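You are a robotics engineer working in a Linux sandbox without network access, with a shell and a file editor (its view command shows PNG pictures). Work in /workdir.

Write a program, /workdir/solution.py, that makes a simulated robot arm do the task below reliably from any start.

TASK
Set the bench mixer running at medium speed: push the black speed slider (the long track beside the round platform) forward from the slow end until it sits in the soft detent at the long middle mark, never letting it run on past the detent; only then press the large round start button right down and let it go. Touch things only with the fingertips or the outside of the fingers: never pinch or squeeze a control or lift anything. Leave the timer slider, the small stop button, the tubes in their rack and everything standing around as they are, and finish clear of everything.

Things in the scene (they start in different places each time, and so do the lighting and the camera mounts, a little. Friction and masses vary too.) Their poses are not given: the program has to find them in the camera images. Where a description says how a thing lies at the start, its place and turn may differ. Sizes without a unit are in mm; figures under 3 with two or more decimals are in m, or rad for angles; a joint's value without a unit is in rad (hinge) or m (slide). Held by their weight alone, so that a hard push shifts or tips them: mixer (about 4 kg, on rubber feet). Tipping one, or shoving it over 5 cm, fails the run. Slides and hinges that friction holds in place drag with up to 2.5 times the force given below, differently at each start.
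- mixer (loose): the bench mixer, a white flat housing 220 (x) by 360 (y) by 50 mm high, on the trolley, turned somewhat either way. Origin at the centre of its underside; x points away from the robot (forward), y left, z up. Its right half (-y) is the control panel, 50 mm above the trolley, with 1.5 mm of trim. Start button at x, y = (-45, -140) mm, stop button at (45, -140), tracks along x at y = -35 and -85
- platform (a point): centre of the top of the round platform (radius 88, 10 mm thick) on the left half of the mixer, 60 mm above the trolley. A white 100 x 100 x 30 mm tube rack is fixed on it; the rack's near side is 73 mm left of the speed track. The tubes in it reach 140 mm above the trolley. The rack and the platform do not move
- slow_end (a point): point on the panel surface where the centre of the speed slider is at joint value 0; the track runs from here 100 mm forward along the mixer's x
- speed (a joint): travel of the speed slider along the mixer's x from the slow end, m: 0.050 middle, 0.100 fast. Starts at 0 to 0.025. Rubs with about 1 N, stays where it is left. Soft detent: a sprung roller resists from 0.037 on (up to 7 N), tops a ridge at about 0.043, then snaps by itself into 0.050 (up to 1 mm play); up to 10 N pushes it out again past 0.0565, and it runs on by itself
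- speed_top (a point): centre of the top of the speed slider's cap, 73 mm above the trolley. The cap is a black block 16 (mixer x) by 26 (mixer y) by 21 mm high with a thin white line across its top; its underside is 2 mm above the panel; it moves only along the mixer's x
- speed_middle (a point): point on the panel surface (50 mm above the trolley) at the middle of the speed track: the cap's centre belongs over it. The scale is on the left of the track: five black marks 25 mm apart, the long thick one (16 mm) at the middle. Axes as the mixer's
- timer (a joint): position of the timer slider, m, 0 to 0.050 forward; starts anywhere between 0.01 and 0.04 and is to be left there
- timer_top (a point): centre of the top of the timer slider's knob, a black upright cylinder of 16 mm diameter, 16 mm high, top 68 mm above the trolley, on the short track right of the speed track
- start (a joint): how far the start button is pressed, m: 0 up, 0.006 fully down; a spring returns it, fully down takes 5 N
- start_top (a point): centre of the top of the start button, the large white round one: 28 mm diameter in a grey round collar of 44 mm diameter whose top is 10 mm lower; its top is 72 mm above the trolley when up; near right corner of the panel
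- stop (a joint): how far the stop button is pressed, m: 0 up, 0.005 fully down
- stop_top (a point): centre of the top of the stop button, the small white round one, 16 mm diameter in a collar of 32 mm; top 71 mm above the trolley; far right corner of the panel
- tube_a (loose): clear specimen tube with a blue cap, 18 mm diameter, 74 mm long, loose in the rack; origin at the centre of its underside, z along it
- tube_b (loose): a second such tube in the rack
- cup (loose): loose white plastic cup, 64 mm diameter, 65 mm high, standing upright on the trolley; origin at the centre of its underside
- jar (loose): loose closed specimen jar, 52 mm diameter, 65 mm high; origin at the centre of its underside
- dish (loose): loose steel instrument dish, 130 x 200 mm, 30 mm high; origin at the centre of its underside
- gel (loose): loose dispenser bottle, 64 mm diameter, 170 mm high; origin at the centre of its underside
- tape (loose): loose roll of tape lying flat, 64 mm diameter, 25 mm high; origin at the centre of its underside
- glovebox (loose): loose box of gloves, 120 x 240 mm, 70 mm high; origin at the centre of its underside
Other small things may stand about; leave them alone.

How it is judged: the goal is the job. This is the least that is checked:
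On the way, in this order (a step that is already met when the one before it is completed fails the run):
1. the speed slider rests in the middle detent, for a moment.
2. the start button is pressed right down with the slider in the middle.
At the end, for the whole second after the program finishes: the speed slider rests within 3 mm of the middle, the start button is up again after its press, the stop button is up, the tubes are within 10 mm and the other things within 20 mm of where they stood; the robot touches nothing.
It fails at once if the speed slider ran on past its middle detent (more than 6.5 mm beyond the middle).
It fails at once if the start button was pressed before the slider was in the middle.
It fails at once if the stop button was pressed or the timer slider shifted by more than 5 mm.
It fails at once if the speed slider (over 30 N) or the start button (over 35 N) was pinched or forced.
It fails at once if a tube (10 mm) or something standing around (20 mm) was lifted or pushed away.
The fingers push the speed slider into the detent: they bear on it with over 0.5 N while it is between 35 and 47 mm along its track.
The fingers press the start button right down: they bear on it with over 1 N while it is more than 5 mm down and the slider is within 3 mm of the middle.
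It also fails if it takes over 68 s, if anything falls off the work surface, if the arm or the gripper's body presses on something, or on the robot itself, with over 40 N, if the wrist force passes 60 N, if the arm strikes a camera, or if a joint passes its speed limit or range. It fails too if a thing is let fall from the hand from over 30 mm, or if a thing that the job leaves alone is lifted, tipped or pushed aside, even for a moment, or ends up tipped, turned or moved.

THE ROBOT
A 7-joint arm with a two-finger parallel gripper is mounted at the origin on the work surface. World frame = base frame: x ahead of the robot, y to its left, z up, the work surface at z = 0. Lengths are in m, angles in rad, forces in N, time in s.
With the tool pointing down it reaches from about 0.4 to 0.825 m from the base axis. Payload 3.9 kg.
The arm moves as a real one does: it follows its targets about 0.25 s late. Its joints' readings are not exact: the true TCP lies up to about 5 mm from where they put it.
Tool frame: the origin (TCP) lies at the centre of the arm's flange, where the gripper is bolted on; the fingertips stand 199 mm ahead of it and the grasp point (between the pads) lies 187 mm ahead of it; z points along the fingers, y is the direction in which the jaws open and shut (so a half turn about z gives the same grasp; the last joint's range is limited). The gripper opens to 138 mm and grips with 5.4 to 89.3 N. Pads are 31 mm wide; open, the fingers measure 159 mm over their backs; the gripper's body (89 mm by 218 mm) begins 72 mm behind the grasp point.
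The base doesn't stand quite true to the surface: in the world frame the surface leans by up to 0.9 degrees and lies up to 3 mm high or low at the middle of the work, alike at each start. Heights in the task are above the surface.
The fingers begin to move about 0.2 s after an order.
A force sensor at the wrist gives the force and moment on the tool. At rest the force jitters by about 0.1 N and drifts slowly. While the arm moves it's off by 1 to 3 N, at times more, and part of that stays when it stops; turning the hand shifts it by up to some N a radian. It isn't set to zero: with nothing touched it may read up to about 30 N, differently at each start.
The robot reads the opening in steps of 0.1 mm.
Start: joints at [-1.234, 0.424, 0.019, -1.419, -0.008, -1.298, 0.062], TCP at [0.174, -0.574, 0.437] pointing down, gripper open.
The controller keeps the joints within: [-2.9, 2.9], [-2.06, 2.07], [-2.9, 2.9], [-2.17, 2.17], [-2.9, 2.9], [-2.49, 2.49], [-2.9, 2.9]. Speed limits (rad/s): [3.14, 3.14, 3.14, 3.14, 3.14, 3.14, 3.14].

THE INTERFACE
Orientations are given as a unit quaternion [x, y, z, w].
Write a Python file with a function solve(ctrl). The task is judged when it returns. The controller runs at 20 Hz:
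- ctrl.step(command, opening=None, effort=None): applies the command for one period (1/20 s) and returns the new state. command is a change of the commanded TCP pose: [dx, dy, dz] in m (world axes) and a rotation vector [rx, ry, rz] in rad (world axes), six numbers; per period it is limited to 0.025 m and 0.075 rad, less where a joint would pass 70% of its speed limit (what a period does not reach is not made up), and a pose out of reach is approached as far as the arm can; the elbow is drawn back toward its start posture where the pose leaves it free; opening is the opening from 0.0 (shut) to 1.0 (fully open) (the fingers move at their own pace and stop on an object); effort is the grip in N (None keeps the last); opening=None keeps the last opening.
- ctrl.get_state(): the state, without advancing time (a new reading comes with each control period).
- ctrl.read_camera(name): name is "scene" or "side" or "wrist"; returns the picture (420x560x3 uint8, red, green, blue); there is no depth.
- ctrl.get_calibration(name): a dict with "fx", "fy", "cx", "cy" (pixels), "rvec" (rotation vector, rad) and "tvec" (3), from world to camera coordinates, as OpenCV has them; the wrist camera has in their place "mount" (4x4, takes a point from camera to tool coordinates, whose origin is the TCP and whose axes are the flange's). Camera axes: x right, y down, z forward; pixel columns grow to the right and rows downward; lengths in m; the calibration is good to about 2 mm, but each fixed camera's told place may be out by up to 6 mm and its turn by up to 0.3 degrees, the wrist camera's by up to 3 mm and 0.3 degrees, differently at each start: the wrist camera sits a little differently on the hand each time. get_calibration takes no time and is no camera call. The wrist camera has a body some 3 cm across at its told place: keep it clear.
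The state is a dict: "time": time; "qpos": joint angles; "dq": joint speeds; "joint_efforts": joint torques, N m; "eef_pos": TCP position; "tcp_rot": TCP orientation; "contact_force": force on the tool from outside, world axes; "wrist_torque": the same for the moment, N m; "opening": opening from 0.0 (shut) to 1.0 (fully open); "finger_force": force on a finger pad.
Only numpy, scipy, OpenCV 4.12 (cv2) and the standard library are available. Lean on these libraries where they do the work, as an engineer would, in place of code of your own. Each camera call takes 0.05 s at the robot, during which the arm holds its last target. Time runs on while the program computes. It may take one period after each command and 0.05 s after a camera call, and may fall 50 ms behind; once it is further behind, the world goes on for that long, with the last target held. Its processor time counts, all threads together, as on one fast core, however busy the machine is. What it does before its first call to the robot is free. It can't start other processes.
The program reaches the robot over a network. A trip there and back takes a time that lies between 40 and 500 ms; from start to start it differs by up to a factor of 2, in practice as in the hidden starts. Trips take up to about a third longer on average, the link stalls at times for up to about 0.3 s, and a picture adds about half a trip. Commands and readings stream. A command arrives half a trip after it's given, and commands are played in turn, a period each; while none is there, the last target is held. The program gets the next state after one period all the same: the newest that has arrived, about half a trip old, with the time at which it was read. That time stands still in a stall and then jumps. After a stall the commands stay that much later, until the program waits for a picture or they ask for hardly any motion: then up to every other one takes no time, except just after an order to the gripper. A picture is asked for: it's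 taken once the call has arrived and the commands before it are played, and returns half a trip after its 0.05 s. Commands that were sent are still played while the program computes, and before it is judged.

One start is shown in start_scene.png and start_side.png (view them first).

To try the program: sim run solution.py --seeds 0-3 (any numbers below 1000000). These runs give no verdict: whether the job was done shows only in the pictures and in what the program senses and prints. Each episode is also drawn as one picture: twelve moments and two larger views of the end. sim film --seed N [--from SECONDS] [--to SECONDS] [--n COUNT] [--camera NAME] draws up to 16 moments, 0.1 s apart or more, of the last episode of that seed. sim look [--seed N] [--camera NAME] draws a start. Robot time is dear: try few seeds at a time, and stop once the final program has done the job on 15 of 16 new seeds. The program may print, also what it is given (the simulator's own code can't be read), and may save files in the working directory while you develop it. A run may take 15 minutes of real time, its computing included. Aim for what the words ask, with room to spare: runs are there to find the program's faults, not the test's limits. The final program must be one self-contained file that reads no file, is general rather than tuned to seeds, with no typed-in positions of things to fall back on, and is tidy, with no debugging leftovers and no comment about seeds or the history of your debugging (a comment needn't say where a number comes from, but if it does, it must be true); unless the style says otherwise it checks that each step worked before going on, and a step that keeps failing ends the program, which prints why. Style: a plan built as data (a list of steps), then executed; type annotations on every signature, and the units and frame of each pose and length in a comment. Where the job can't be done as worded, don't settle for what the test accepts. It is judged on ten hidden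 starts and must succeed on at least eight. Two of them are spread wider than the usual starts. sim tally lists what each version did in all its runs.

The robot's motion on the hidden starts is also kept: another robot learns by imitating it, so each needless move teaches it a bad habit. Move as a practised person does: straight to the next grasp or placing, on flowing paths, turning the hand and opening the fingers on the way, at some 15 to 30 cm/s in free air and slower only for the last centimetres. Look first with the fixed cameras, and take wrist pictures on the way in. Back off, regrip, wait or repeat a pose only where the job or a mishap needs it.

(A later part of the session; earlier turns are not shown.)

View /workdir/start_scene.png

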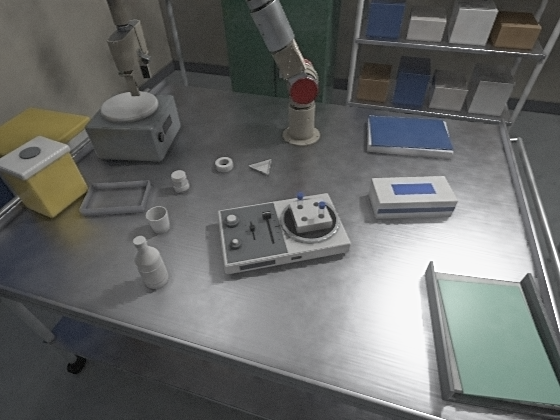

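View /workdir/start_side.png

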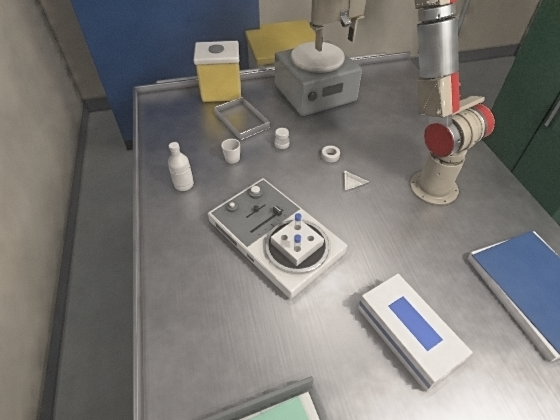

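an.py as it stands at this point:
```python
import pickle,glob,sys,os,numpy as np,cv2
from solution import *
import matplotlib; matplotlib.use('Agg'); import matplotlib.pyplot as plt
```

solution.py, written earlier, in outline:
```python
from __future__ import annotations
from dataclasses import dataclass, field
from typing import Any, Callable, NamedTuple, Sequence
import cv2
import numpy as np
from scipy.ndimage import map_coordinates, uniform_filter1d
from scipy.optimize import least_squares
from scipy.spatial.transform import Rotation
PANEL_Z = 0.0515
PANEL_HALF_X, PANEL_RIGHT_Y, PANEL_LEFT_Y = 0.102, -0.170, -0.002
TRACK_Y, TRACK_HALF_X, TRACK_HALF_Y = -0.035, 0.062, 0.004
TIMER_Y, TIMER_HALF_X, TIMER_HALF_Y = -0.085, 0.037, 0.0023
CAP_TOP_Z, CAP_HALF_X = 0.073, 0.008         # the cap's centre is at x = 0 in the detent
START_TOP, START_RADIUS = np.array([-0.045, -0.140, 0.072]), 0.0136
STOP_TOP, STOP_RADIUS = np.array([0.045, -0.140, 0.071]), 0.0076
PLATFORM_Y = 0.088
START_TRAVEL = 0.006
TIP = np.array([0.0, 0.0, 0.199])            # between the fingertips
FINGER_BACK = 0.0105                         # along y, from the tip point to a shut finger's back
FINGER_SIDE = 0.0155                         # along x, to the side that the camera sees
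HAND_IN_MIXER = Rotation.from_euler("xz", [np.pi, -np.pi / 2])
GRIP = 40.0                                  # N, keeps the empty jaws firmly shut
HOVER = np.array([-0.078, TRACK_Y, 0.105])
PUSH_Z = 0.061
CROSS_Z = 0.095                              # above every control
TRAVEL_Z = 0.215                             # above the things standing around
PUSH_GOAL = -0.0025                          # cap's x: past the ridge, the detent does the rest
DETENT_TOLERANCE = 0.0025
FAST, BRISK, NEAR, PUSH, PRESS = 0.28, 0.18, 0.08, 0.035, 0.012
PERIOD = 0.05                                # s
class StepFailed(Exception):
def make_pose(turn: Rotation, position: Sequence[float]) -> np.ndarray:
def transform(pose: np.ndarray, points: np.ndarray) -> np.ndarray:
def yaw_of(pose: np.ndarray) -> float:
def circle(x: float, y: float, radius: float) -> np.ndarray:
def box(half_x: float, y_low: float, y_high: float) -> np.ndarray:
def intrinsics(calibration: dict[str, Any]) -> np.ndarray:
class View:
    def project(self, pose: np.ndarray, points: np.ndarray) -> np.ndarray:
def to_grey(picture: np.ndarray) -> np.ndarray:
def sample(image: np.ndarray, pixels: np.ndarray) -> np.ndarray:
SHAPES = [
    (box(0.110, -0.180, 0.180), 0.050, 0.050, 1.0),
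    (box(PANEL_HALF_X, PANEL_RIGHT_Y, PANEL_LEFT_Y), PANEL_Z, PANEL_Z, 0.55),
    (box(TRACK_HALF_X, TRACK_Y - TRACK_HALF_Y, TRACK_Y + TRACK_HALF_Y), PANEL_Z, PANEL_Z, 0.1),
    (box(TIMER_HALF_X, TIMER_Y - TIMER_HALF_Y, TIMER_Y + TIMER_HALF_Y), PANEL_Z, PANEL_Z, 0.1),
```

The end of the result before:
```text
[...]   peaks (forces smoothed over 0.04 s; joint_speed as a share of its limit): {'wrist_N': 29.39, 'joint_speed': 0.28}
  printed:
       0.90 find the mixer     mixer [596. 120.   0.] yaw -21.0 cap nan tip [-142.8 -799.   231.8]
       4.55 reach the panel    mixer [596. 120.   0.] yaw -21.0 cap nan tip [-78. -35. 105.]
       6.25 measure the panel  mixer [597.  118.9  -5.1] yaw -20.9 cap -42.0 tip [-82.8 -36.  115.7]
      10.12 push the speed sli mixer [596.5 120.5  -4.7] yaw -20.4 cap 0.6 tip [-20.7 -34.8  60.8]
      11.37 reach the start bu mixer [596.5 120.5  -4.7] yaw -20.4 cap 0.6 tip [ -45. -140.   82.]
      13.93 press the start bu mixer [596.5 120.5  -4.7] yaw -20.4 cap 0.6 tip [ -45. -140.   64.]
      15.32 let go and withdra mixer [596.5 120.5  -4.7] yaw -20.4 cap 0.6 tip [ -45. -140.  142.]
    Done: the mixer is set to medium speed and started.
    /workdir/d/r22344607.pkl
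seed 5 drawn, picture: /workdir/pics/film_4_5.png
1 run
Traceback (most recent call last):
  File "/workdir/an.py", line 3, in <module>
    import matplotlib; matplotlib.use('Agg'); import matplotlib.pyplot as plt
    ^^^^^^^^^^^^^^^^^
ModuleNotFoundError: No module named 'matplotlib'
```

```bash
cd /workdir; cat > an.py <<'E'
import pickle,glob,sys,os,numpy as np,cv2
from solution import *
np.set_printoptions(precision=1,suppress=True,linewidth=200)
f=sys.argv[1] if len(sys.argv)>1 and sys.argv[1]!='-' else max(glob.glob('d/r*'),key=os.path.getmtime)
o=pickle.load(open(f,'rb')); M=o['marks'][-1][2]; Mi=np.linalg.inv(M)
a,b=(int(sys.argv[2]),int(sys.argv[3])) if len(sys.argv)>3 else (1,6)
F0=o['log'][o['marks'][2][1]][1]['contact_force']
for k in range(o['marks'][a][1],o['marks'][b][1]):
    c,s=o['log'][k]
    print(k,f"{s['time']:.2f}",Mi[:3,:3]@c[:3]*1e3,transform(Mi,Arm.tip_of(s))*1e3,Mi[:3,:3]@(s['contact_force']-F0),[m[0] for m in o['marks'] if m[1]==k+1] or '')
cv2.imwrite('m.png',np.hstack([p[1][...,::-1] for p in o['pics'] if p[0]=='wrist']))
E
python3 an.py
```

View /workdir/m.png

View /workdir/pics/film_4_5.png

```text
73 4.60 [0. 0. 0.] [-86.1 -44.7 161.3] [ 0.9  1.1 -0.2] 
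74 4.65 [0. 0. 0.] [-83.9 -38.8 154. ] [ 2.5  2.9 -0.4] 
75 4.70 [0. 0. 0.] [-83.9 -35.3 146.8] [0.2 0.7 0.1] 
76 4.74 [0. 0. 0.] [-84.1 -33.5 141.1] [-0.4  1.9  1.1] 
77 4.78 [0. 0. 0.] [-83.8 -32.6 136. ] [-0.6 -0.2 -0.2] 
78 4.85 [0. 0. 0.] [-83.5 -32.8 129.1] [-1.2  0.6 -0.5] 
79 4.89 [0. 0. 0.] [-83.3 -33.1 125.9] [-0.8  0.6 -1. ] 
80 4.95 [0. 0. 0.] [-82.8 -33.8 122.4] [-0.5  0.3 -0.1] 
81 5.00 [0. 0. 0.] [-82.3 -34.5 120.4] [-0.4  0.2 -0.1] 
82 5.05 [0. 0. 0.] [-81.8 -35.3 119. ] [-0.2  0.9  0.1] 
83 5.09 [0. 0. 0.] [-81.4 -35.9 118.1] [0.1 0.8 0.4] 
84 5.14 [0. 0. 0.] [-81.1 -36.6 117.3] [0.7 0.6 0.8] 
85 5.20 [0. 0. 0.] [-80.8 -37.6 116.5] [0.4 0.2 0.8] 
86 5.25 [0. 0. 0.] [-80.6 -38.6 116. ] [0.3 0.2 1. ] 
87 5.30 [0. 0. 0.] [-80.3 -39.6 115.6] [ 0.9 -0.2  0. ] 
88 5.35 [0. 0. 0.] [-80.5 -40.6 115.3] [ 0.6  0.2 -0. ] 
89 5.38 [0. 0. 0.] [-80.9 -40.9 115.1] [ 0.8 -0.1  0.1] 
90 5.44 [0. 0. 0.] [-82.1 -40.5 114.7] [ 0.4 -0.2 -0.4] 
91 5.49 [0. 0. 0.] [-83.  -39.5 114.4] [ 0.5 -0.5 -0. ] 
92 5.55 [0. 0. 0.] [-84.  -38.1 114.1] [ 1.2 -0.1 -0.1] 
93 5.60 [0. 0. 0.] [-85.  -36.9 113.9] [ 1.2 -0.1 -0. ] 
94 5.65 [0. 0. 0.] [-85.8 -36.  113.6] [ 0.2 -0.3 -0.1] 
95 5.70 [0. 0. 0.] [-86.4 -35.6 113.5] [ 0.6 -0.3 -0.1] 
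96 5.75 [0. 0. 0.] [-86.5 -35.3 113.8] [0.4 0.1 0.5] ['measure the panel']
97 6.29 [ 0.  -0.  -0.1] [-82.3 -36.2 115.3] [0. 0. 0.] 
98 6.35 [ 0.1 -0.  -0.5] [-82.4 -35.9 115.3] [ 0.4 -0.1  0.2] 
99 6.40 [ 0.2 -0.  -1.1] [-82.4 -35.8 115.3] [0.3 0.  0.2] 
100 6.44 [ 0.3 -0.  -2. ] [-82.5 -35.7 115.3] [0.3 0.2 0.3] 
101 6.49 [ 0.5 -0.  -2.8] [-82.5 -35.6 115.4] [0.4 0.1 0.3] 
102 6.55 [ 0.6 -0.  -3.5] [-82.6 -35.5 115.4] [0.3 0.1 0.4] 
103 6.59 [ 0.6 -0.  -3.8] [-82.6 -35.4 115.4] [0.3 0.2 0.4] 
104 6.65 [ 0.6 -0.  -3.9] [-82.6 -35.4 115.4] [0.6 0.2 0.4] 
105 6.69 [ 0.6 -0.  -3.9] [-82.5 -35.3 115.3] [0.5 0.1 0.6] 
106 6.74 [ 0.6 -0.  -3.9] [-82.5 -35.2 115.2] [ 0.4 -0.3  0.7] 
107 6.80 [ 0.6 -0.  -3.9] [-82.4 -35.2 114.7] [ 0.4 -0.3  0.6] 
108 6.85 [ 0.6 -0.  -3.9] [-82.1 -35.1 114. ] [0.6 0.3 0.1] 
109 6.90 [ 0.6 -0.  -3.9] [-81.7 -34.9 112.8] [ 0.1 -0.   0.1] 
110 6.95 [ 0.7 -0.  -3.6] [-81.1 -34.7 111.2] [ 0.3  0.6 -0. ] 
111 6.99 [ 0.7 -0.  -3.2] [-80.3 -34.4 109.5] [-0.2  0.3 -0. ] 
112 7.05 [ 0.8 -0.1 -2.7] [-78.3 -33.3 106.8] [0.5 0.2 0.8] 
113 7.09 [ 0.9 -0.1 -2.3] [-76.9 -32.5 104.6] [ 0.1 -0.6  1.5] 
114 7.14 [ 1.  -0.1 -1.8] [-75.6 -31.9 101. ] [ 0.2 -0.2  0.6] 
115 7.20 [ 1.1 -0.1 -1.4] [-75.1 -32.   96.3] [-0.5  0.4  0.7] 
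116 7.24 [ 1.3 -0.1 -1.1] [-75.3 -32.5  92.8] [ 0.4 -0.3  0.9] 
117 7.30 [ 1.4 -0.  -0.7] [-75.7 -33.4  88. ] [ 0.  -0.3  0.6] 
118 7.34 [ 1.6 -0.  -0.4] [-76.  -34.1  84.6] [-0.2 -0.2  1. ] 
119 7.40 [ 1.7 -0.  -0.1] [-76.1 -34.7  80.1] [ 0.8 -1.5  0.3] 
120 7.44 [ 1.7 -0.  -0. ] [-75.4 -34.6  77.2] [ 0.4 -0.3  0.7] 
121 7.49 [ 1.7 -0.   0. ] [-74.5 -34.5  74.1] [1.1 0.6 0.5] 
122 7.55 [ 1.7 -0.   0. ] [-73.5 -34.5  70.8] [-0.4 -0.4  0.5] 
123 7.60 [ 1.7 -0.   0. ] [-72.6 -34.5  68.4] [ 0.2 -0.3 -0. ] 
124 7.64 [ 1.7 -0.   0. ] [-71.7 -34.5  66.7] [0.6 0.  0.2] 
125 7.69 [ 1.7 -0.   0. ] [-71.1 -34.9  64.8] [ 0.  -0.4  0.4] 
126 7.75 [ 1.7 -0.   0. ] [-70.6 -35.6  62.7] [0.2 0.1 0.2] 
127 7.80 [ 1.7 -0.   0. ] [-70.5 -36.4  61.1] [0.3 0.1 0.8] 
128 7.85 [ 1.7 -0.   0. ] [-70.5 -37.   59.7] [-0.8 -1.4 -0.5] 
129 7.90 [ 1.7 -0.   0. ] [-68.7 -36.5  59.3] [ 0.6  0.1 -0. ] 
130 7.95 [ 1.7 -0.   0. ] [-66.1 -35.5  59.6] [0.4 0.5 0.3] 
131 8.00 [ 1.7 -0.   0. ] [-63.5 -34.7  59.8] [ 0.8  0.5 -0.1] 
132 8.03 [ 1.7 -0.   0. ] [-61.8 -34.4  60. ] [0.6 0.9 0.1] 
133 8.09 [ 1.7 -0.   0. ] [-60.  -34.5  60. ] [-0.4  0.1  0.7] 
134 8.14 [ 1.7 -0.   0. ] [-58.5 -34.5  59.9] [-1.6 -0.5 -0.5] 
135 8.19 [ 1.7 -0.   0. ] [-56.4 -34.3  60. ] [-0.8  0.2  0.3] 
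136 8.24 [ 1.7 -0.   0. ] [-54.4 -34.3  60.2] [-1.2  0.1 -0.5] 
137 8.30 [ 1.7 -0.   0. ] [-52.  -34.4  60.2] [0.3 0.4 0.1] 
138 8.35 [ 1.7 -0.   0. ] [-50.2 -34.6  60.4] [-1.7 -0.9  0.6] 
139 8.40 [ 1.7 -0.   0. ] [-48.1 -34.5  60.4] [-0.5 -0.  -0.4] 
140 8.45 [ 1.7 -0.   0. ] [-46.1 -34.5  60.5] [ 0.2  0.2 -1.2] 
141 8.50 [ 1.7 -0.   0. ] [-44.3 -34.7  60.6] [-0.7 -0.3 -0.1] 
142 8.54 [ 1.6 -0.   0. ] [-42.8 -34.6  60.6] [-0.8  0.4  0.4] 
143 8.59 [ 1.3 -0.   0. ] [-40.9 -34.6  60.6] [-0.3  0.8 -0.4] 
144 8.63 [ 1. -0.  0.] [-39.6 -34.9  60.7] [-2.3 -0.8  0.6] 
145 8.70 [ 0.6 -0.   0. ] [-37.3 -34.9  60.6] [-1.9 -0.8  1.4] 
146 8.75 [ 0.3 -0.   0. ] [-35.2 -34.8  60.7] [-0.5 -0.   0.9] 
147 8.80 [ 0.1 -0.   0. ] [-33.5 -35.   60.7] [-0.9  0.4  0.1] 
148 8.85 [ 0. -0.  0.] [-31.9 -35.1  60.6] [-1.7 -1.2 -0.3] 
149 8.90 [0. 0. 0.] [-30.7 -35.2  60.5] [-2.3 -0.3  0.8] 
150 8.94 [0. 0. 0.] [-30.5 -35.3  60.4] [-5.4 -1.1  3.9] 
151 8.99 [0. 0. 0.] [-29.3 -34.6  60.1] [-2.6 -2.   0.3] 
152 9.04 [0. 0. 0.] [-27.3 -33.3  60.3] [-2.1 -0.5  1.1] 
153 9.10 [0. 0. 0.] [-25.8 -32.6  60.4] [-2.3 -0.8 -0.1] 
154 9.15 [0. 0. 0.] [-23.3 -31.5  61.1] [0.3 0.8 2. ] 
155 9.19 [0. 0. 0.] [-21.8 -31.2  61.5] [0.6 0.3 1.3] 
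156 9.23 [0. 0. 0.] [-21.3 -31.7  61.4] [ 0.6 -0.   0.4] 
157 9.30 [0. 0. 0.] [-21.1 -33.1  61.2] [ 0.3 -0.1  0.9] 
158 9.35 [0. 0. 0.] [-20.9 -34.3  61.1] [0.4 0.3 1.2] 
159 9.40 [0. 0. 0.] [-20.3 -35.4  61. ] [0.3 0.3 0.2] 
160 9.45 [0. 0. 0.] [-19.6 -36.5  61. ] [0.1 0.2 0.4] 
161 9.49 [0. 0. 0.] [-19.5 -37.6  60.9] [-1.5 -0.8  1.1] 
162 9.54 [0. 0. 0.] [-18.5 -38.7  60.8] [ 1.8 -0.5 -0.2] 
163 9.60 [0. 0. 0.] [-18.8 -39.1  60.8] [-0.4 -1.5  1.6] 
164 9.65 [0. 0. 0.] [-19.  -38.   60.7] [1.  0.3 0.7] ['push the speed slider into the detent']
165 10.18 [-0.1 -0.1  0.2] [-20.7 -34.7  60.8] [ 0.6 -0.   0.3] 
166 10.22 [-0.4 -0.3  0.9] [-20.7 -34.7  60.8] [0.7 0.  0.2] 
167 10.28 [-1.1 -0.7  2.2] [-20.7 -34.7  60.8] [0.6 0.  0.1] 
168 10.32 [-1.9 -1.2  3.9] [-20.7 -34.7  60.8] [0.7 0.1 0.3] 
169 10.38 [-2.6 -1.8  5.5] [-20.7 -34.7  60.8] [ 0.7 -0.1  0.2] 
170 10.43 [-3.  -2.6  6.3] [-20.7 -34.7  60.8] [0.7 0.1 0.2] 
171 10.47 [-3.  -3.8  5.9] [-20.7 -34.8  60.8] [0.7 0.1 0.2] 
172 10.53 [-2.5 -5.1  4.5] [-20.7 -34.8  60.8] [0.5 0.  0.3] 
173 10.57 [-1.9 -6.6  2.8] [-20.8 -34.9  60.8] [0.6 0.1 0.4] 
174 10.62 [-1.3 -7.8  1.4] [-21.  -35.1  60.8] [0.6 0.1 0.1] 
175 10.66 [-1.  -8.6  0.5] [-21.3 -35.3  60.8] [0.7 0.1 0.2] 
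176 10.72 [-0.8 -8.9  0.1] [-22.3 -35.8  61. ] [ 1.3  0.2 -0.7] 
177 10.78 [-0.8 -9.   0. ] [-23.3 -36.4  63.1] [ 0.5  0.1 -1.3] 
178 10.82 [-0.8 -9.   0. ] [-23.5 -36.6  67.1] [ 0.5  1.  -0.8] 
179 10.86 [-0.8 -8.8 -0.1] [-23.2 -36.9  71.8] [0.4 0.6 0.6] 
180 10.92 [-0.7 -8.2 -0.4] [-23.9 -38.4  78. ] [1.1 0.8 2.2] 
181 10.97 [-0.6 -7.1 -0.9] [-28.5 -42.9  83. ] [0.4 0.5 1.8] 
182 11.03 [-0.4 -5.6 -1.6] [-32.9 -47.4  86.6] [-0.1  0.8  2.5] 
183 11.07 [-0.2 -4.1 -2.3] [-37.1 -52.3  89.4] [0.8 1.4 1.3] 
184 11.12 [-0.1 -2.7 -2.5] [-39.9 -56.2  91.1] [-0.9  3.5  0.7] 
185 11.17 [-0.  -1.7 -2.2] [-40.8 -64.3  92.6] [0.1 2.1 0.1] 
186 11.22 [-0.  -1.  -1.6] [-40.8 -74.6  93.6] [ 1.1 -0.5 -0. ] 
187 11.28 [ 0.  -0.6 -0.9] [-41.1 -86.4  94.3] [-0.8  1.  -0.6] 
188 11.32 [ 0.  -0.2 -0.4] [-41.3 -94.8  94.5] [0.1 0.8 0.3] 
189 11.37 [ 0.  -0.  -0.1] [ -41.5 -104.8   94.4] [-0.6  0.1  0.2] ['reach the start button']
190 11.42 [0. 0. 0.] [ -41.1 -114.6   94. ] [ 0.1 -0.2  1. ] 
191 11.47 [0. 0. 0.] [ -41.3 -124.3   93.1] [-0.8 -1.4  1.4] 
192 11.53 [0. 0. 0.] [ -42.  -129.5   91.6] [-0.2 -1.1  0.3] 
193 11.57 [0. 0. 0.] [ -42.8 -132.3   89.8] [ 0.6 -0.7  0.6] 
194 11.62 [0. 0. 0.] [ -44.  -133.    87.8] [0.3 0.7 0.9] 
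195 11.67 [0. 0. 0.] [ -44.7 -133.5   86.7] [0.3 0.2 0.7] 
196 11.71 [0. 0. 0.] [ -45.  -134.4   85.9] [ 0.1 -0.4  1.1] 
197 11.78 [0. 0. 0.] [ -45.  -136.2   84.9] [-0.1 -0.6  0.1] 
198 11.82 [0. 0. 0.] [ -44.8 -137.6   84.5] [-0.4 -0.7  0.9] 
199 11.88 [0. 0. 0.] [ -44.4 -139.    84.2] [ 1.1 -1.7  0.7] 
200 11.92 [0. 0. 0.] [ -44.5 -139.4   84. ] [ 0.3 -0.7  0.6] 
201 11.97 [0. 0. 0.] [ -44.5 -139.2   83.9] [0.2 0.2 0.6] 
202 12.02 [ 0.  0. -0.] [ -44.5 -139.5   83.8] [ 0.3 -0.   0.7] 
203 12.07 [-0.  -0.  -0.1] [ -44.5 -139.8   83.8] [0.4 0.  0.4] 
204 12.12 [ 0.   0.  -0.2] [ -44.4 -140.    83.7] [0.6 0.1 0.4] 
205 12.17 [-0.  -0.  -0.3] [ -44.4 -140.2   83.8] [ 0.4 -0.   0.5] 
206 12.22 [ 0.   0.  -0.4] [ -44.3 -140.4   83.8] [0.6 0.2 0.6] 
207 12.28 [-0.  -0.  -0.5] [ -44.3 -140.5   83.8] [0.5 0.1 0.5] 
208 12.32 [-0.  -0.  -0.6] [ -44.3 -140.6   83.6] [ 0.2 -0.1  0.7] 
209 12.38 [ 0.   0.  -0.6] [ -44.6 -140.6   83.2] [ 0.3 -0.1  0.4] 
210 12.42 [ 0.   0.  -0.6] [ -44.6 -140.5   83. ] [0.6 0.1 0.6] 
211 12.47 [ 0.   0.  -0.6] [ -44.8 -140.5   82.6] [0.5 0.3 0.4] 
212 12.53 [ 0.   0.  -0.6] [ -44.9 -140.4   82.4] [ 0.4 -0.1  0.2] 
213 12.57 [-0.  -0.  -0.6] [ -44.8 -140.3   82.1] [ 0.  -0.2  0.5] 
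214 12.62 [ 0.   0.  -0.6] [ -44.8 -140.2   81.9] [ 0.4 -0.2  0.7] 
215 12.68 [ 0.   0.  -0.6] [ -44.8 -140.1   81.5] [ 0.3 -0.3  0.6] 
216 12.72 [ 0.   0.  -0.6] [ -44.6 -140.    81.3] [ 0.3 -0.   0.7] 
217 12.78 [ 0.   0.  -0.6] [ -44.5 -139.8   80.7] [ 0.5 -0.1  1.3] 
218 12.82 [ 0.   0.  -0.6] [ -44.8 -140.    80. ] [ 0.1 -0.1  0.7] 
219 12.87 [-0.  -0.  -0.6] [ -45.2 -140.1   79.5] [0.3 0.1 0.6] 
220 12.92 [ 0.   0.  -0.6] [ -45.3 -140.2   78.9] [ 0.2 -0.2  0.5] 
221 12.97 [-0.  -0.  -0.6] [ -45.2 -140.1   78.2] [ 0.3 -0.1  0.5] 
222 13.03 [ 0.   0.  -0.6] [ -45.2 -140.1   77.7] [ 0.  -0.1  0.5] 
223 13.07 [ 0.   0.  -0.6] [ -45.2 -140.1   77.1] [ 0.4 -0.1  0.6] 
224 13.12 [-0.  -0.  -0.6] [ -45.1 -140.1   76.6] [0.3 0.  0.1] 
225 13.18 [ 0.   0.  -0.6] [ -45.1 -140.1   76. ] [ 0.2 -0.3  0.1] 
226 13.22 [ 0.   0.  -0.6] [ -45.1 -140.1   75.5] [ 0.3 -0.3  0.1] 
227 13.27 [ 0.   0.  -0.6] [ -45.1 -140.1   75. ] [-0.1 -0.3  1.7] 
228 13.32 [-0.  -0.  -0.6] [ -45.1 -140.1   74.5] [ 0.2 -0.   2.1] 
229 13.37 [ 0.   0.  -0.6] [ -45.1 -140.1   73.9] [ 0.1 -0.1  2.4] 
230 13.43 [-0.  -0.  -0.6] [ -45.1 -140.1   73.3] [ 0.  -0.5  2.9] 
231 13.47 [ 0.   0.  -0.6] [ -45.  -140.1   72.7] [-0.3 -0.4  3.5] 
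232 13.53 [ 0.   0.  -0.6] [ -45.  -140.1   72.1] [-0.4 -0.5  3.4] 
233 13.57 [-0.  -0.  -0.5] [ -45.  -140.1   71.6] [-0.7 -0.5  4.1] 
234 13.62 [ 0.   0.  -0.4] [ -45.  -140.1   70.9] [-0.5 -0.4  4.1] 
235 13.67 [-0.  -0.  -0.3] [ -45.  -140.2   70.4] [-0.5 -0.6  4.4] 
236 13.72 [ 0.   0.  -0.2] [ -45.  -140.2   69.7] [-0.4 -0.5  4.9] 
237 13.78 [-0.  -0.  -0.1] [ -44.9 -140.2   69.1] [-0.3 -0.4  5.4] 
238 13.82 [ 0.  0. -0.] [ -44.9 -140.2   69. ] [-1.5 -0.3 10. ] 
239 13.88 [0. 0. 0.] [ -44.9 -140.2   68.9] [-2.4 -0.6 14.3] 
240 13.93 [0. 0. 0.] [ -44.8 -140.2   68.8] [-3.2 -0.6 17.1] ['press the start button']
241 13.97 [0.  0.  0.2] [ -44.8 -140.2   68.7] [-3.7 -0.9 19.9] 
242 14.03 [-0.  -0.   1.1] [ -44.8 -140.2   68.6] [-4.3 -1.2 22.9] 
243 14.07 [0.  0.  2.6] [ -44.7 -140.2   68.6] [-4.7 -1.6 24.4] 
244 14.12 [-0.  -0.   4.5] [ -44.7 -140.2   68.5] [-5.3 -1.4 26.6] 
245 14.18 [0.  0.  6.4] [ -44.7 -140.2   68.5] [-5.7 -1.6 28. ] 
246 14.22 [-0.  -0.   7.9] [ -44.6 -140.2   68.5] [-5.7 -1.7 28.9] 
247 14.27 [0.  0.  8.8] [ -44.6 -140.2   68.5] [-5.7 -2.  29.2] 
248 14.32 [-0. -0.  9.] [ -44.6 -140.2   68.5] [-5.8 -2.  29.6] 
249 14.38 [-0.  -0.   8.9] [ -44.5 -140.2   68.5] [-5.6 -1.9 29.2] 
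250 14.43 [-0.  -0.   8.5] [ -44.5 -140.2   68.5] [-5.4 -1.8 28.9] 
251 14.47 [0.  0.  7.4] [ -44.5 -140.2   68.5] [-5.4 -1.9 28.7] 
252 14.53 [0.  0.  5.8] [ -44.4 -140.2   68.6] [-3.3 -1.1 25.6] 
253 14.57 [-0.  -0.   3.9] [ -44.5 -140.2   68.8] [ 0.8 -0.2 13.9] 
254 14.62 [0.  0.  2.1] [ -44.6 -140.3   69.8] [3.3 2.4 2.3] 
255 14.67 [-0.  -0.   0.8] [ -44.8 -140.3   73.1] [4.1 1.2 1.4] 
256 14.72 [-0.  -0.   0.2] [ -47.9 -141.2   78.5] [0.5 0.8 0.1] 
257 14.76 [0. 0. 0.] [ -51.1 -142.2   83.8] [-0.1  0.3  0.2] 
258 14.81 [0. 0. 0.] [ -52.  -142.3   90.9] [-1.3 -1.8  0.1] 
259 14.88 [0. 0. 0.] [ -50.4 -141.4  101.4] [ 0.5 -0.4  0.5] 
260 14.92 [0. 0. 0.] [ -49.5 -140.8  107.6] [1.3 0.2 0.4] 
261 14.97 [0. 0. 0.] [ -48.6 -140.4  115.3] [1.1 0.2 1.4] 
262 15.02 [0. 0. 0.] [ -48.2 -140.4  120.3] [0.5 1.3 1.3] 
263 15.07 [0. 0. 0.] [ -47.8 -140.4  125.7] [-0.1  0.7  0.9] 
264 15.12 [0. 0. 0.] [ -47.1 -140.4  130.1] [ 0.  -0.2  0.9] 
265 15.18 [0. 0. 0.] [ -46.6 -140.3  133.9] [-0.1 -0.2  1. ] 
266 15.22 [0. 0. 0.] [ -46.4 -140.2  135.8] [-0.6 -0.6  0.8] 
267 15.28 [0. 0. 0.] [ -46.1 -140.2  137.7] [ 0.  -0.5  0.3] 
268 15.32 [0. 0. 0.] [ -45.9 -140.2  138.9] [ 0.5 -0.1  0.1] ['let go and withdraw']
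```

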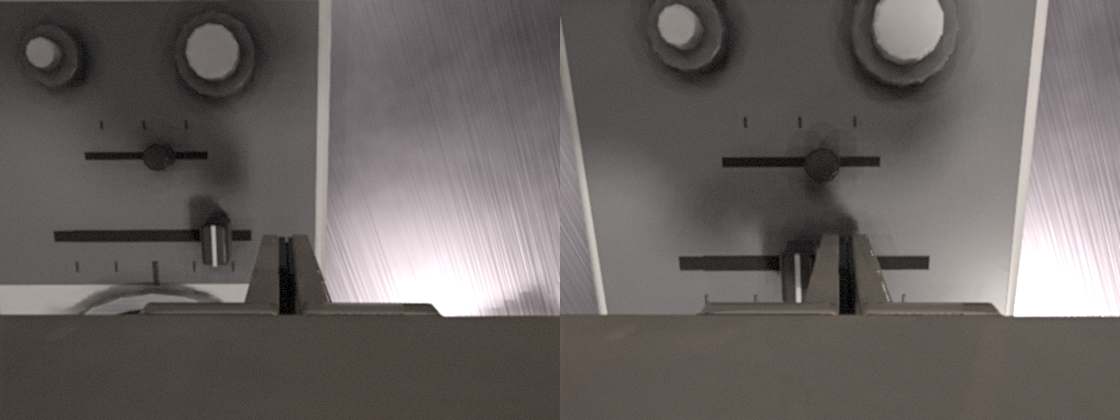

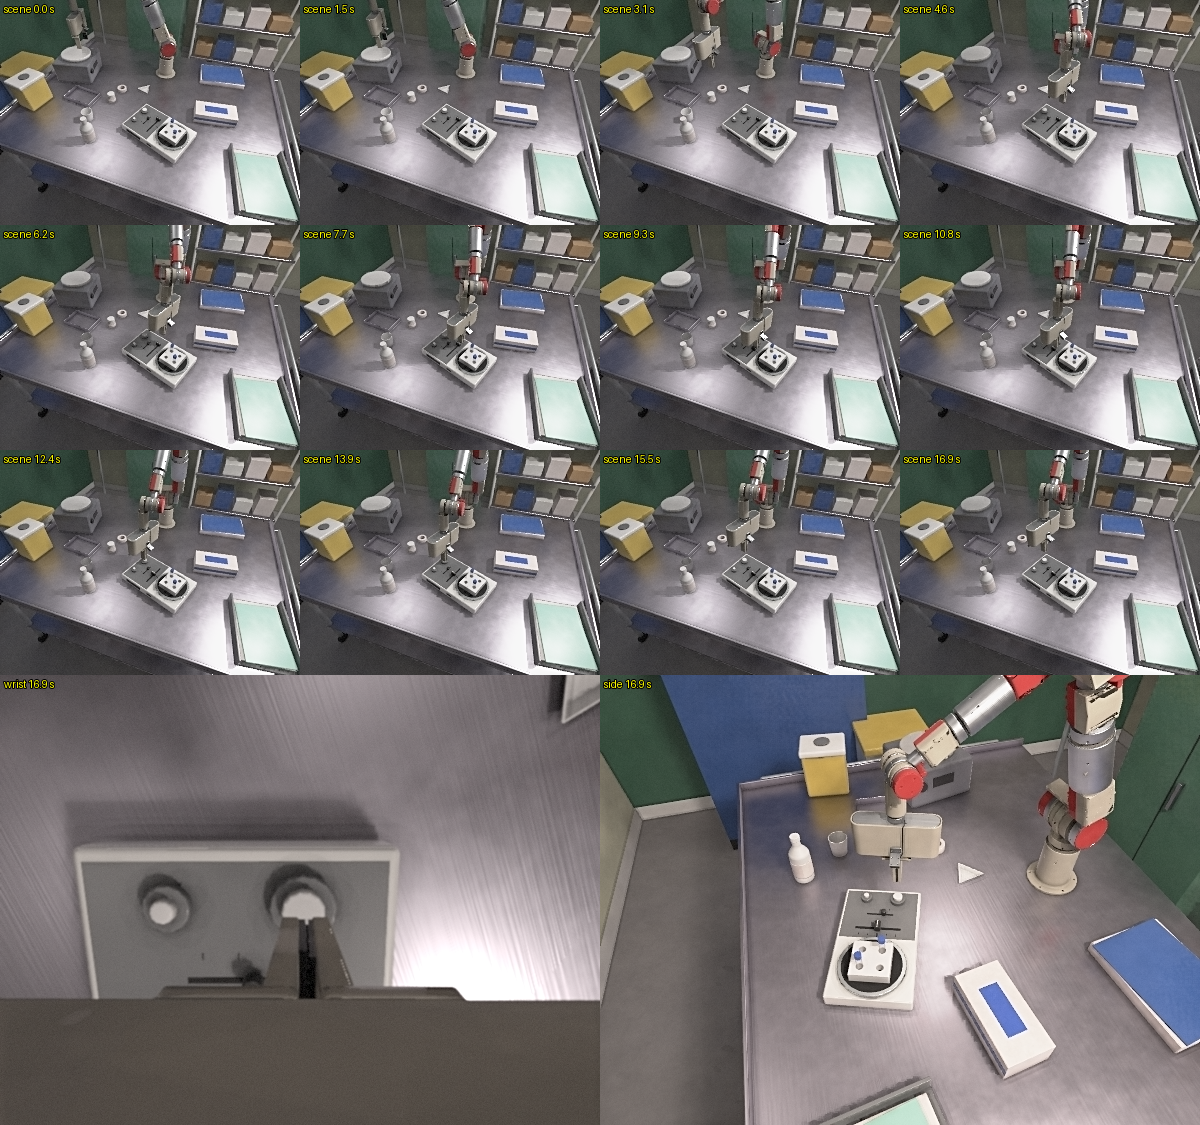

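```bash
cd /workdir; python3 - <<'E'
import pickle,glob,numpy as np
from solution import *
np.set_printoptions(precision=1,suppress=True,linewidth=200)
o=pickle.load(open(glob.glob('d/r*')[0],'rb'))
for a,b,ref in ((60,98,104),(146,166,168)):
    q=o['log'][ref][1]['qpos']; r0=Rotation.from_quat(o['log'][ref][1]['tcp_rot'])
    for k in range(a,b):
        s=o['log'][k][1]; print(k,f"{s['time']:.2f}",(s['qpos']-q)*1e3,(s['eef_pos']-o['log'][ref][1]['eef_pos'])*1e3,(Rotation.from_quat(s['tcp_rot'])*r0.inv()).as_rotvec()*1e3,s['dq']*1e3)
E
```

```text
60 3.94 [-386.4 -245.5  119.1  -12.5   12.9 -228.5 -420.1] [ -50.6 -142.1  114.9] [  1.   -4.2 142.8] [493.2  88.2 113.2  12.7 -27.6 -25.4 842.1]
61 4.00 [-357.9 -240.   125.2   -9.6   10.9 -231.9 -373.8] [ -48.2 -126.9  113.6] [  0.9   1.3 131.8] [483.5  92.5  94.8  62.3 -43.9 -41.1 761.3]
62 4.04 [-337.9 -235.7  129.    -6.5    8.9 -233.5 -342.4] [ -46.3 -116.4  112.8] [  0.3   3.8 124.8] [475.4 116.8  87.2  77.6 -47.9 -28.4 747.2]
63 4.10 [-310.5 -227.6  133.7   -2.2    6.  -230.8 -299.3] [ -43.  -102.1  110.8] [ -0.3   4.1 114.7] [463.2 158.6  73.5  79.  -50.   83.9 733.9]
64 4.15 [-287.4 -218.9  137.1    1.4    3.  -225.7 -262.8] [-39.7 -90.1 108.2] [ -0.7   3.5 105.7] [461.5 190.2  59.1  67.7 -64.5 116.1 725.5]
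65 4.20 [-264.6 -208.4  139.6    4.3   -0.3 -218.6 -226.8] [-36.5 -78.5 104.5] [-1.1  3.3 96.3] [454.2 230.3  43.   51.6 -70.2 168.6 710.3]
66 4.25 [-242.1 -195.9  141.4    6.5   -4.1 -208.9 -191.8] [-33.  -67.3  99.5] [-1.3  3.2 87. ] [448.  268.1  27.   35.6 -80.2 213.9 691.6]
67 4.30 [-221.  -181.9  142.6    7.9   -7.6 -196.8 -157.9] [-29.5 -56.6  93.4] [-1.   3.2 76.9] [403.5 297.3   6.4  21.8 -86.2 262.5 659.6]
68 4.34 [-204.6 -169.   142.4    8.4  -11.6 -185.2 -130.8] [-26.4 -48.8  87.6] [-1.6  3.3 67.7] [ 383.3  317.    -7.1    7.8 -105.2  288.6  635.2]
69 4.38 [-189.1 -155.3  142.3    8.4  -15.6 -172.4 -105. ] [-23.3 -41.3  81.1] [-1.9  3.5 59.3] [365.9 335.7   2.3  -2.2 -89.3 318.6 597.2]
70 4.44 [-168.1 -135.4  142.4    8.4  -20.7 -152.9  -71.8] [-19.  -30.7  71.5] [-1.3  3.1 49.5] [347.8 343.9   0.3  -0.1 -89.9 352.7 537.5]
71 4.50 [-147.8 -115.6  141.1    8.4  -25.2 -131.3  -42.8] [-14.8 -20.6  61.8] [ 0.2  1.  41.8] [326.6 332.5 -35.   -2.4 -49.5 387.7 452.1]
72 4.55 [-132.6  -99.2  138.4    8.4  -28.5 -111.8  -21.5] [-11.2 -13.5  53.7] [ 2.  -2.2 34.7] [283.2 316.5 -76.5  -3.  -75.3 405.5 388.4]
73 4.60 [-119.5  -83.9  134.1    8.5  -32.1  -91.7   -3.9] [-7.6 -8.1 46. ] [ 3.4 -7.  28.1] [244.3 288.9 -93.9   1.  -65.6 396.2 312.8]
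74 4.65 [-108.   -70.3  129.4    7.1  -35.2  -71.2    9.9] [-4.5 -3.6 38.7] [  5.1 -12.5  23. ] [216.  263.7 -92.1 -24.  -51.4 281.5 231.1]
75 4.70 [-98.  -58.3 124.5   3.8 -36.9 -56.8  20.3] [-3.3 -0.4 31.5] [  5.2 -11.5  19. ] [ 182.2  221.8 -102.3  -76.7  -24.2  252.3  173.7]
76 4.74 [-91.2 -49.5 120.1   0.4 -37.9 -45.7  26.4] [-2.6  1.3 25.8] [  5.  -10.3  16.4] [ 144.4  205.2 -106.   -72.2  -24.8  257.9  123.3]
77 4.78 [-85.8 -41.5 115.5  -2.7 -39.  -35.5  30.8] [-1.9  2.2 20.6] [ 4.4 -9.4 13.8] [ 113.   179.7 -116.3  -74.2  -25.1  223.9   86.6]
78 4.85 [-79.4 -31.1 107.7  -7.2 -39.9 -23.2  35. ] [-1.2  2.2 13.8] [ 2.9 -6.9  9.7] [  83.5  136.5 -112.9  -57.1   -5.5  154.2   38.2]
79 4.89 [-76.1 -26.  103.2  -9.3 -39.9 -17.4  36.2] [-0.9  2.  10.5] [ 2.1 -5.6  7.6] [  72.9  110.9 -105.3  -42.1   -1.4  124.2   18.8]
80 4.95 [-72.2 -20.6  97.2 -11.1 -39.9 -11.2  36.8] [-0.5  1.4  7.1] [ 1.  -4.4  5.5] [ 61.   77.5 -98.6 -23.1   1.2  84.1   0.5]
81 5.00 [-69.4 -17.2  92.3 -12.  -39.9  -7.6  36.8] [-0.2  0.8  5.1] [-0.2 -3.9  3.9] [ 52.4  59.5 -93.1 -13.7   0.4  59.9   2.9]
82 5.05 [-67.  -14.6  87.7 -12.4 -39.9  -5.   36.8] [0.1 0.1 3.6] [-1.4 -3.6  2. ] [ 47.9  43.9 -90.5  -6.6   1.4  43.6   0.5]
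83 5.09 [-65.3 -13.   83.9 -12.5 -38.7  -3.5  36.2] [ 0.4 -0.6  2.8] [-1.6 -3.2  0.1] [ 35.8  33.6 -87.8  -2.1  37.2  30.6 -32. ]
84 5.14 [-63.6 -11.5  79.6 -12.5 -36.7  -2.2  34.6] [ 0.5 -1.4  2. ] [-1.4 -2.6 -1.8] [ 29.7  28.1 -86.6  -0.2  41.5  20.9 -33. ]
85 5.20 [-61.9 -10.1  74.7 -12.5 -34.3  -1.3  32.6] [ 0.6 -2.5  1.2] [-1.2 -1.5 -4.2] [ 26.9  21.3 -81.7  -0.   41.6  12.2 -35.4]
86 5.25 [-60.7  -9.2  70.6 -12.5 -32.3  -0.8  30.9] [ 0.7 -3.5  0.7] [-1.1 -0.8 -6.2] [ 24.   18.5 -83.4  -1.9  38.3   9.2 -37.4]
87 5.30 [-59.   -8.3  65.8 -12.4 -30.4  -0.4  29.2] [ 0.7 -4.5  0.3] [-1.4 -0.1 -8.3] [  86.8   20.6 -147.7    2.8   28.7   10.9  -38.1]
88 5.35 [-55.   -7.7  59.6 -12.5 -28.6  -0.5  27.4] [ 0.4 -5.2 -0.1] [-2.5  0.9 -9.5] [  81.2   11.3 -108.2    0.5   33.5  -21.6  -36.1]
89 5.38 [-52.3  -7.3  56.3 -12.4 -27.4  -1.2  26.3] [ 0.1 -5.2 -0.3] [-3.1  2.  -9.3] [ 78.4  10.3 -82.6  -1.2  40.3 -16.3 -33.5]
90 5.44 [-47.5  -6.7  52.3 -12.5 -25.1  -2.   24.3] [-0.5 -4.4 -0.6] [-3.2  3.8 -7.6] [ 83.5   9.5 -58.8  -0.3  38.6  -6.  -32.1]
91 5.49 [-43.4  -6.2  49.8 -12.4 -23.3  -1.7  22.6] [-0.9 -3.2 -0.9] [-2.7  4.4 -5.4] [ 80.7   9.  -45.2   5.5  32.9   8.8 -31.3]
92 5.55 [-39.   -5.7  47.6 -12.4 -21.4  -1.   20.7] [-1.3 -1.7 -1.2] [-1.9  4.6 -2.2] [ 73.8   7.6 -31.2  -2.3  31.9   6.4 -30.2]
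93 5.60 [-35.4  -5.2  46.2 -12.4 -19.7  -0.8  19.2] [-1.8 -0.3 -1.5] [-1.1  5.3  0.7] [ 81.7  12.4 -39.    2.6  48.4   5.1 -45.3]
94 5.65 [-30.6  -4.8  42.7 -12.4 -18.    0.   17.6] [-2.1  0.7 -1.7] [-0.9  5.2  2.7] [ 86.6   6.4 -69.6   0.4  36.9   7.  -31.2]
95 5.70 [-26.3  -4.4  39.  -12.  -16.4  -0.4  16.1] [-2.4  1.4 -1.8] [-1.2  5.9  4.1] [ 82.2  10.2 -73.4  23.9  31.7 -37.1 -34.5]
96 5.75 [-22.7  -4.   35.2 -10.5 -14.9  -1.9  14.6] [-2.4  1.8 -1.5] [-1.5  6.3  4.8] [ 63.6   4.7 -75.8  31.4  28.8 -10.2 -31.2]
97 6.29 [-4.3 -0.4  3.3 -0.8 -1.4 -0.1  1.4] [ 0.1 -0.9 -0.1] [-0.   0.4 -1.7] [ 27.7  -0.5 -21.8   4.1  14.9  -1.2 -12.9]
146 8.75 [ -1.  -22.3  20.8 -39.3 -13.7  16.4  24.6] [-13.6   5.    0. ] [-0.   0.3  1.7] [-26.6  47.5 -16.7  80.8   7.1 -32.7 -26. ]
147 8.80 [ -2.4 -20.1  20.  -35.1 -13.2  14.4  22.1] [-12.    4.2   0.1] [-0.1  0.3  1.7] [-34.1  54.1  -3.  104.2   6.  -78.7 -60.3]
148 8.85 [ -3.6 -17.5  19.4 -31.  -12.8  12.2  19.8] [-10.5   3.6  -0.1] [-0.2  0.9  1.9] [-22.7  42.6 -17.   61.2  -1.   37.  -25.6]
149 8.90 [ -4.8 -15.2  18.9 -26.9 -11.9   9.3  17.7] [-9.1  3.1 -0.2] [0.  2.2 1.7] [-10.8  45.1 -14.4  62.4  54.5 -88.5 -41.2]
150 8.94 [ -5.1 -13.4  18.5 -24.1 -11.    5.7  16.3] [-8.5  2.9 -0.3] [-0.2  4.8  1.8] [   2.7   42.4  -10.5   74.6   22.  -101.1  -64.8]
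151 8.99 [ -4.2 -11.   17.5 -20.6 -11.3   5.1  14.7] [-7.2  3.2 -0.6] [-0.7  4.3  3.8] [ 18.   65.4 -10.8 124.6  -1.8 -58.7  -4.5]
152 9.04 [ -3.9  -8.8  17.  -16.  -11.1   5.3  13.8] [-5.3  3.6 -0.4] [-0.1  1.7  4.3] [  3.8  32.  -13.7 105.5 -17.  -40.8 -36.1]
153 9.10 [ -3.5  -6.8  16.2 -12.3 -10.9   4.6  12.7] [-3.9  3.8 -0.3] [-0.1  0.7  4.9] [ 11.8  36.5 -24.2  62.6  -2.4  83.6 -36.1]
154 9.15 [ -3.6  -5.5  15.6  -7.9 -11.    5.5  11.3] [-2.   3.9  0.3] [ 0.4 -3.3  5.6] [ -6.3  12.7 -18.3  68.1   3.   20.6 -29.5]
155 9.19 [ -4.1  -4.9  14.8  -5.6 -10.6   6.2  10.4] [-0.9  3.5  0.7] [ 0.9 -5.6  5.1] [-22.   18.3 -15.8  46.7  14.5  15.6 -19.9]
156 9.23 [ -4.8  -4.   14.2  -4.4 -10.    5.2   9.4] [-0.5  2.9  0.6] [ 0.9 -4.9  4.4] [-17.9  20.5 -19.1  16.    4.8 -32.  -12.6]
157 9.30 [-6.3 -3.1 12.9 -3.4 -9.2  2.7  8.3] [-0.3  1.6  0.4] [ 0.3 -2.6  2.5] [-25.4   8.4 -19.7  16.   10.9 -41.1 -11.2]
158 9.35 [-7.6 -2.7 12.1 -2.9 -8.6  0.9  7.6] [-0.2  0.4  0.4] [-0.1 -0.9  0.7] [-27.8   9.6 -15.3   1.4  13.3 -21.6 -14.9]
159 9.40 [-9.1 -2.3 11.3 -2.6 -7.9  0.6  6.9] [ 0.  -0.7  0.2] [-0.1 -0.5 -1.3] [-32.9   8.2 -12.6   8.5  13.4   1.7 -10.4]
160 9.45 [-10.8  -2.   10.5  -2.2  -7.3   0.5   6.4] [ 0.3 -2.   0.2] [-0.1 -0.5 -3.5] [-35.9   4.8 -15.9   5.9  13.6  -3.  -11.4]
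161 9.49 [-12.4  -1.8   9.8  -2.2  -6.6  -0.6   5.2] [ 0.3 -3.1  0.1] [-0.2  0.9 -4.9] [-34.3  -1.3 -18.6 -34.1   9.3  44.7 -14.5]
162 9.54 [-13.6  -1.4   8.5  -2.   -6.6   0.5   5. ] [ 0.7 -4.4  0. ] [-0.6 -0.1 -7.1] [  1.    6.1 -38.4   8.2 -24.3  14.5 -23.8]
163 9.60 [-12.8  -1.4   7.3  -2.1  -6.   -0.5   4.5] [ 0.4 -4.5  0. ] [-1.   0.8 -7.3] [ 25.9   3.8  -8.4  -0.1  18.9  27.9 -17.1]
164 9.65 [-11.4  -1.2   7.1  -1.8  -5.    0.3   4.1] [ 0.5 -3.7 -0.1] [-0.2  0.2 -6.1] [ 33.4   1.5  -2.4   9.   15.4 -11.9  -2. ]
165 10.18 [-0.4 -0.1  0.5 -0.1 -0.3 -0.   0.3] [ 0. -0.  0.] [ 0.  0. -0.] [ 4.3  2.3 -4.9  1.4  2.1  0.6 -2.3]
```

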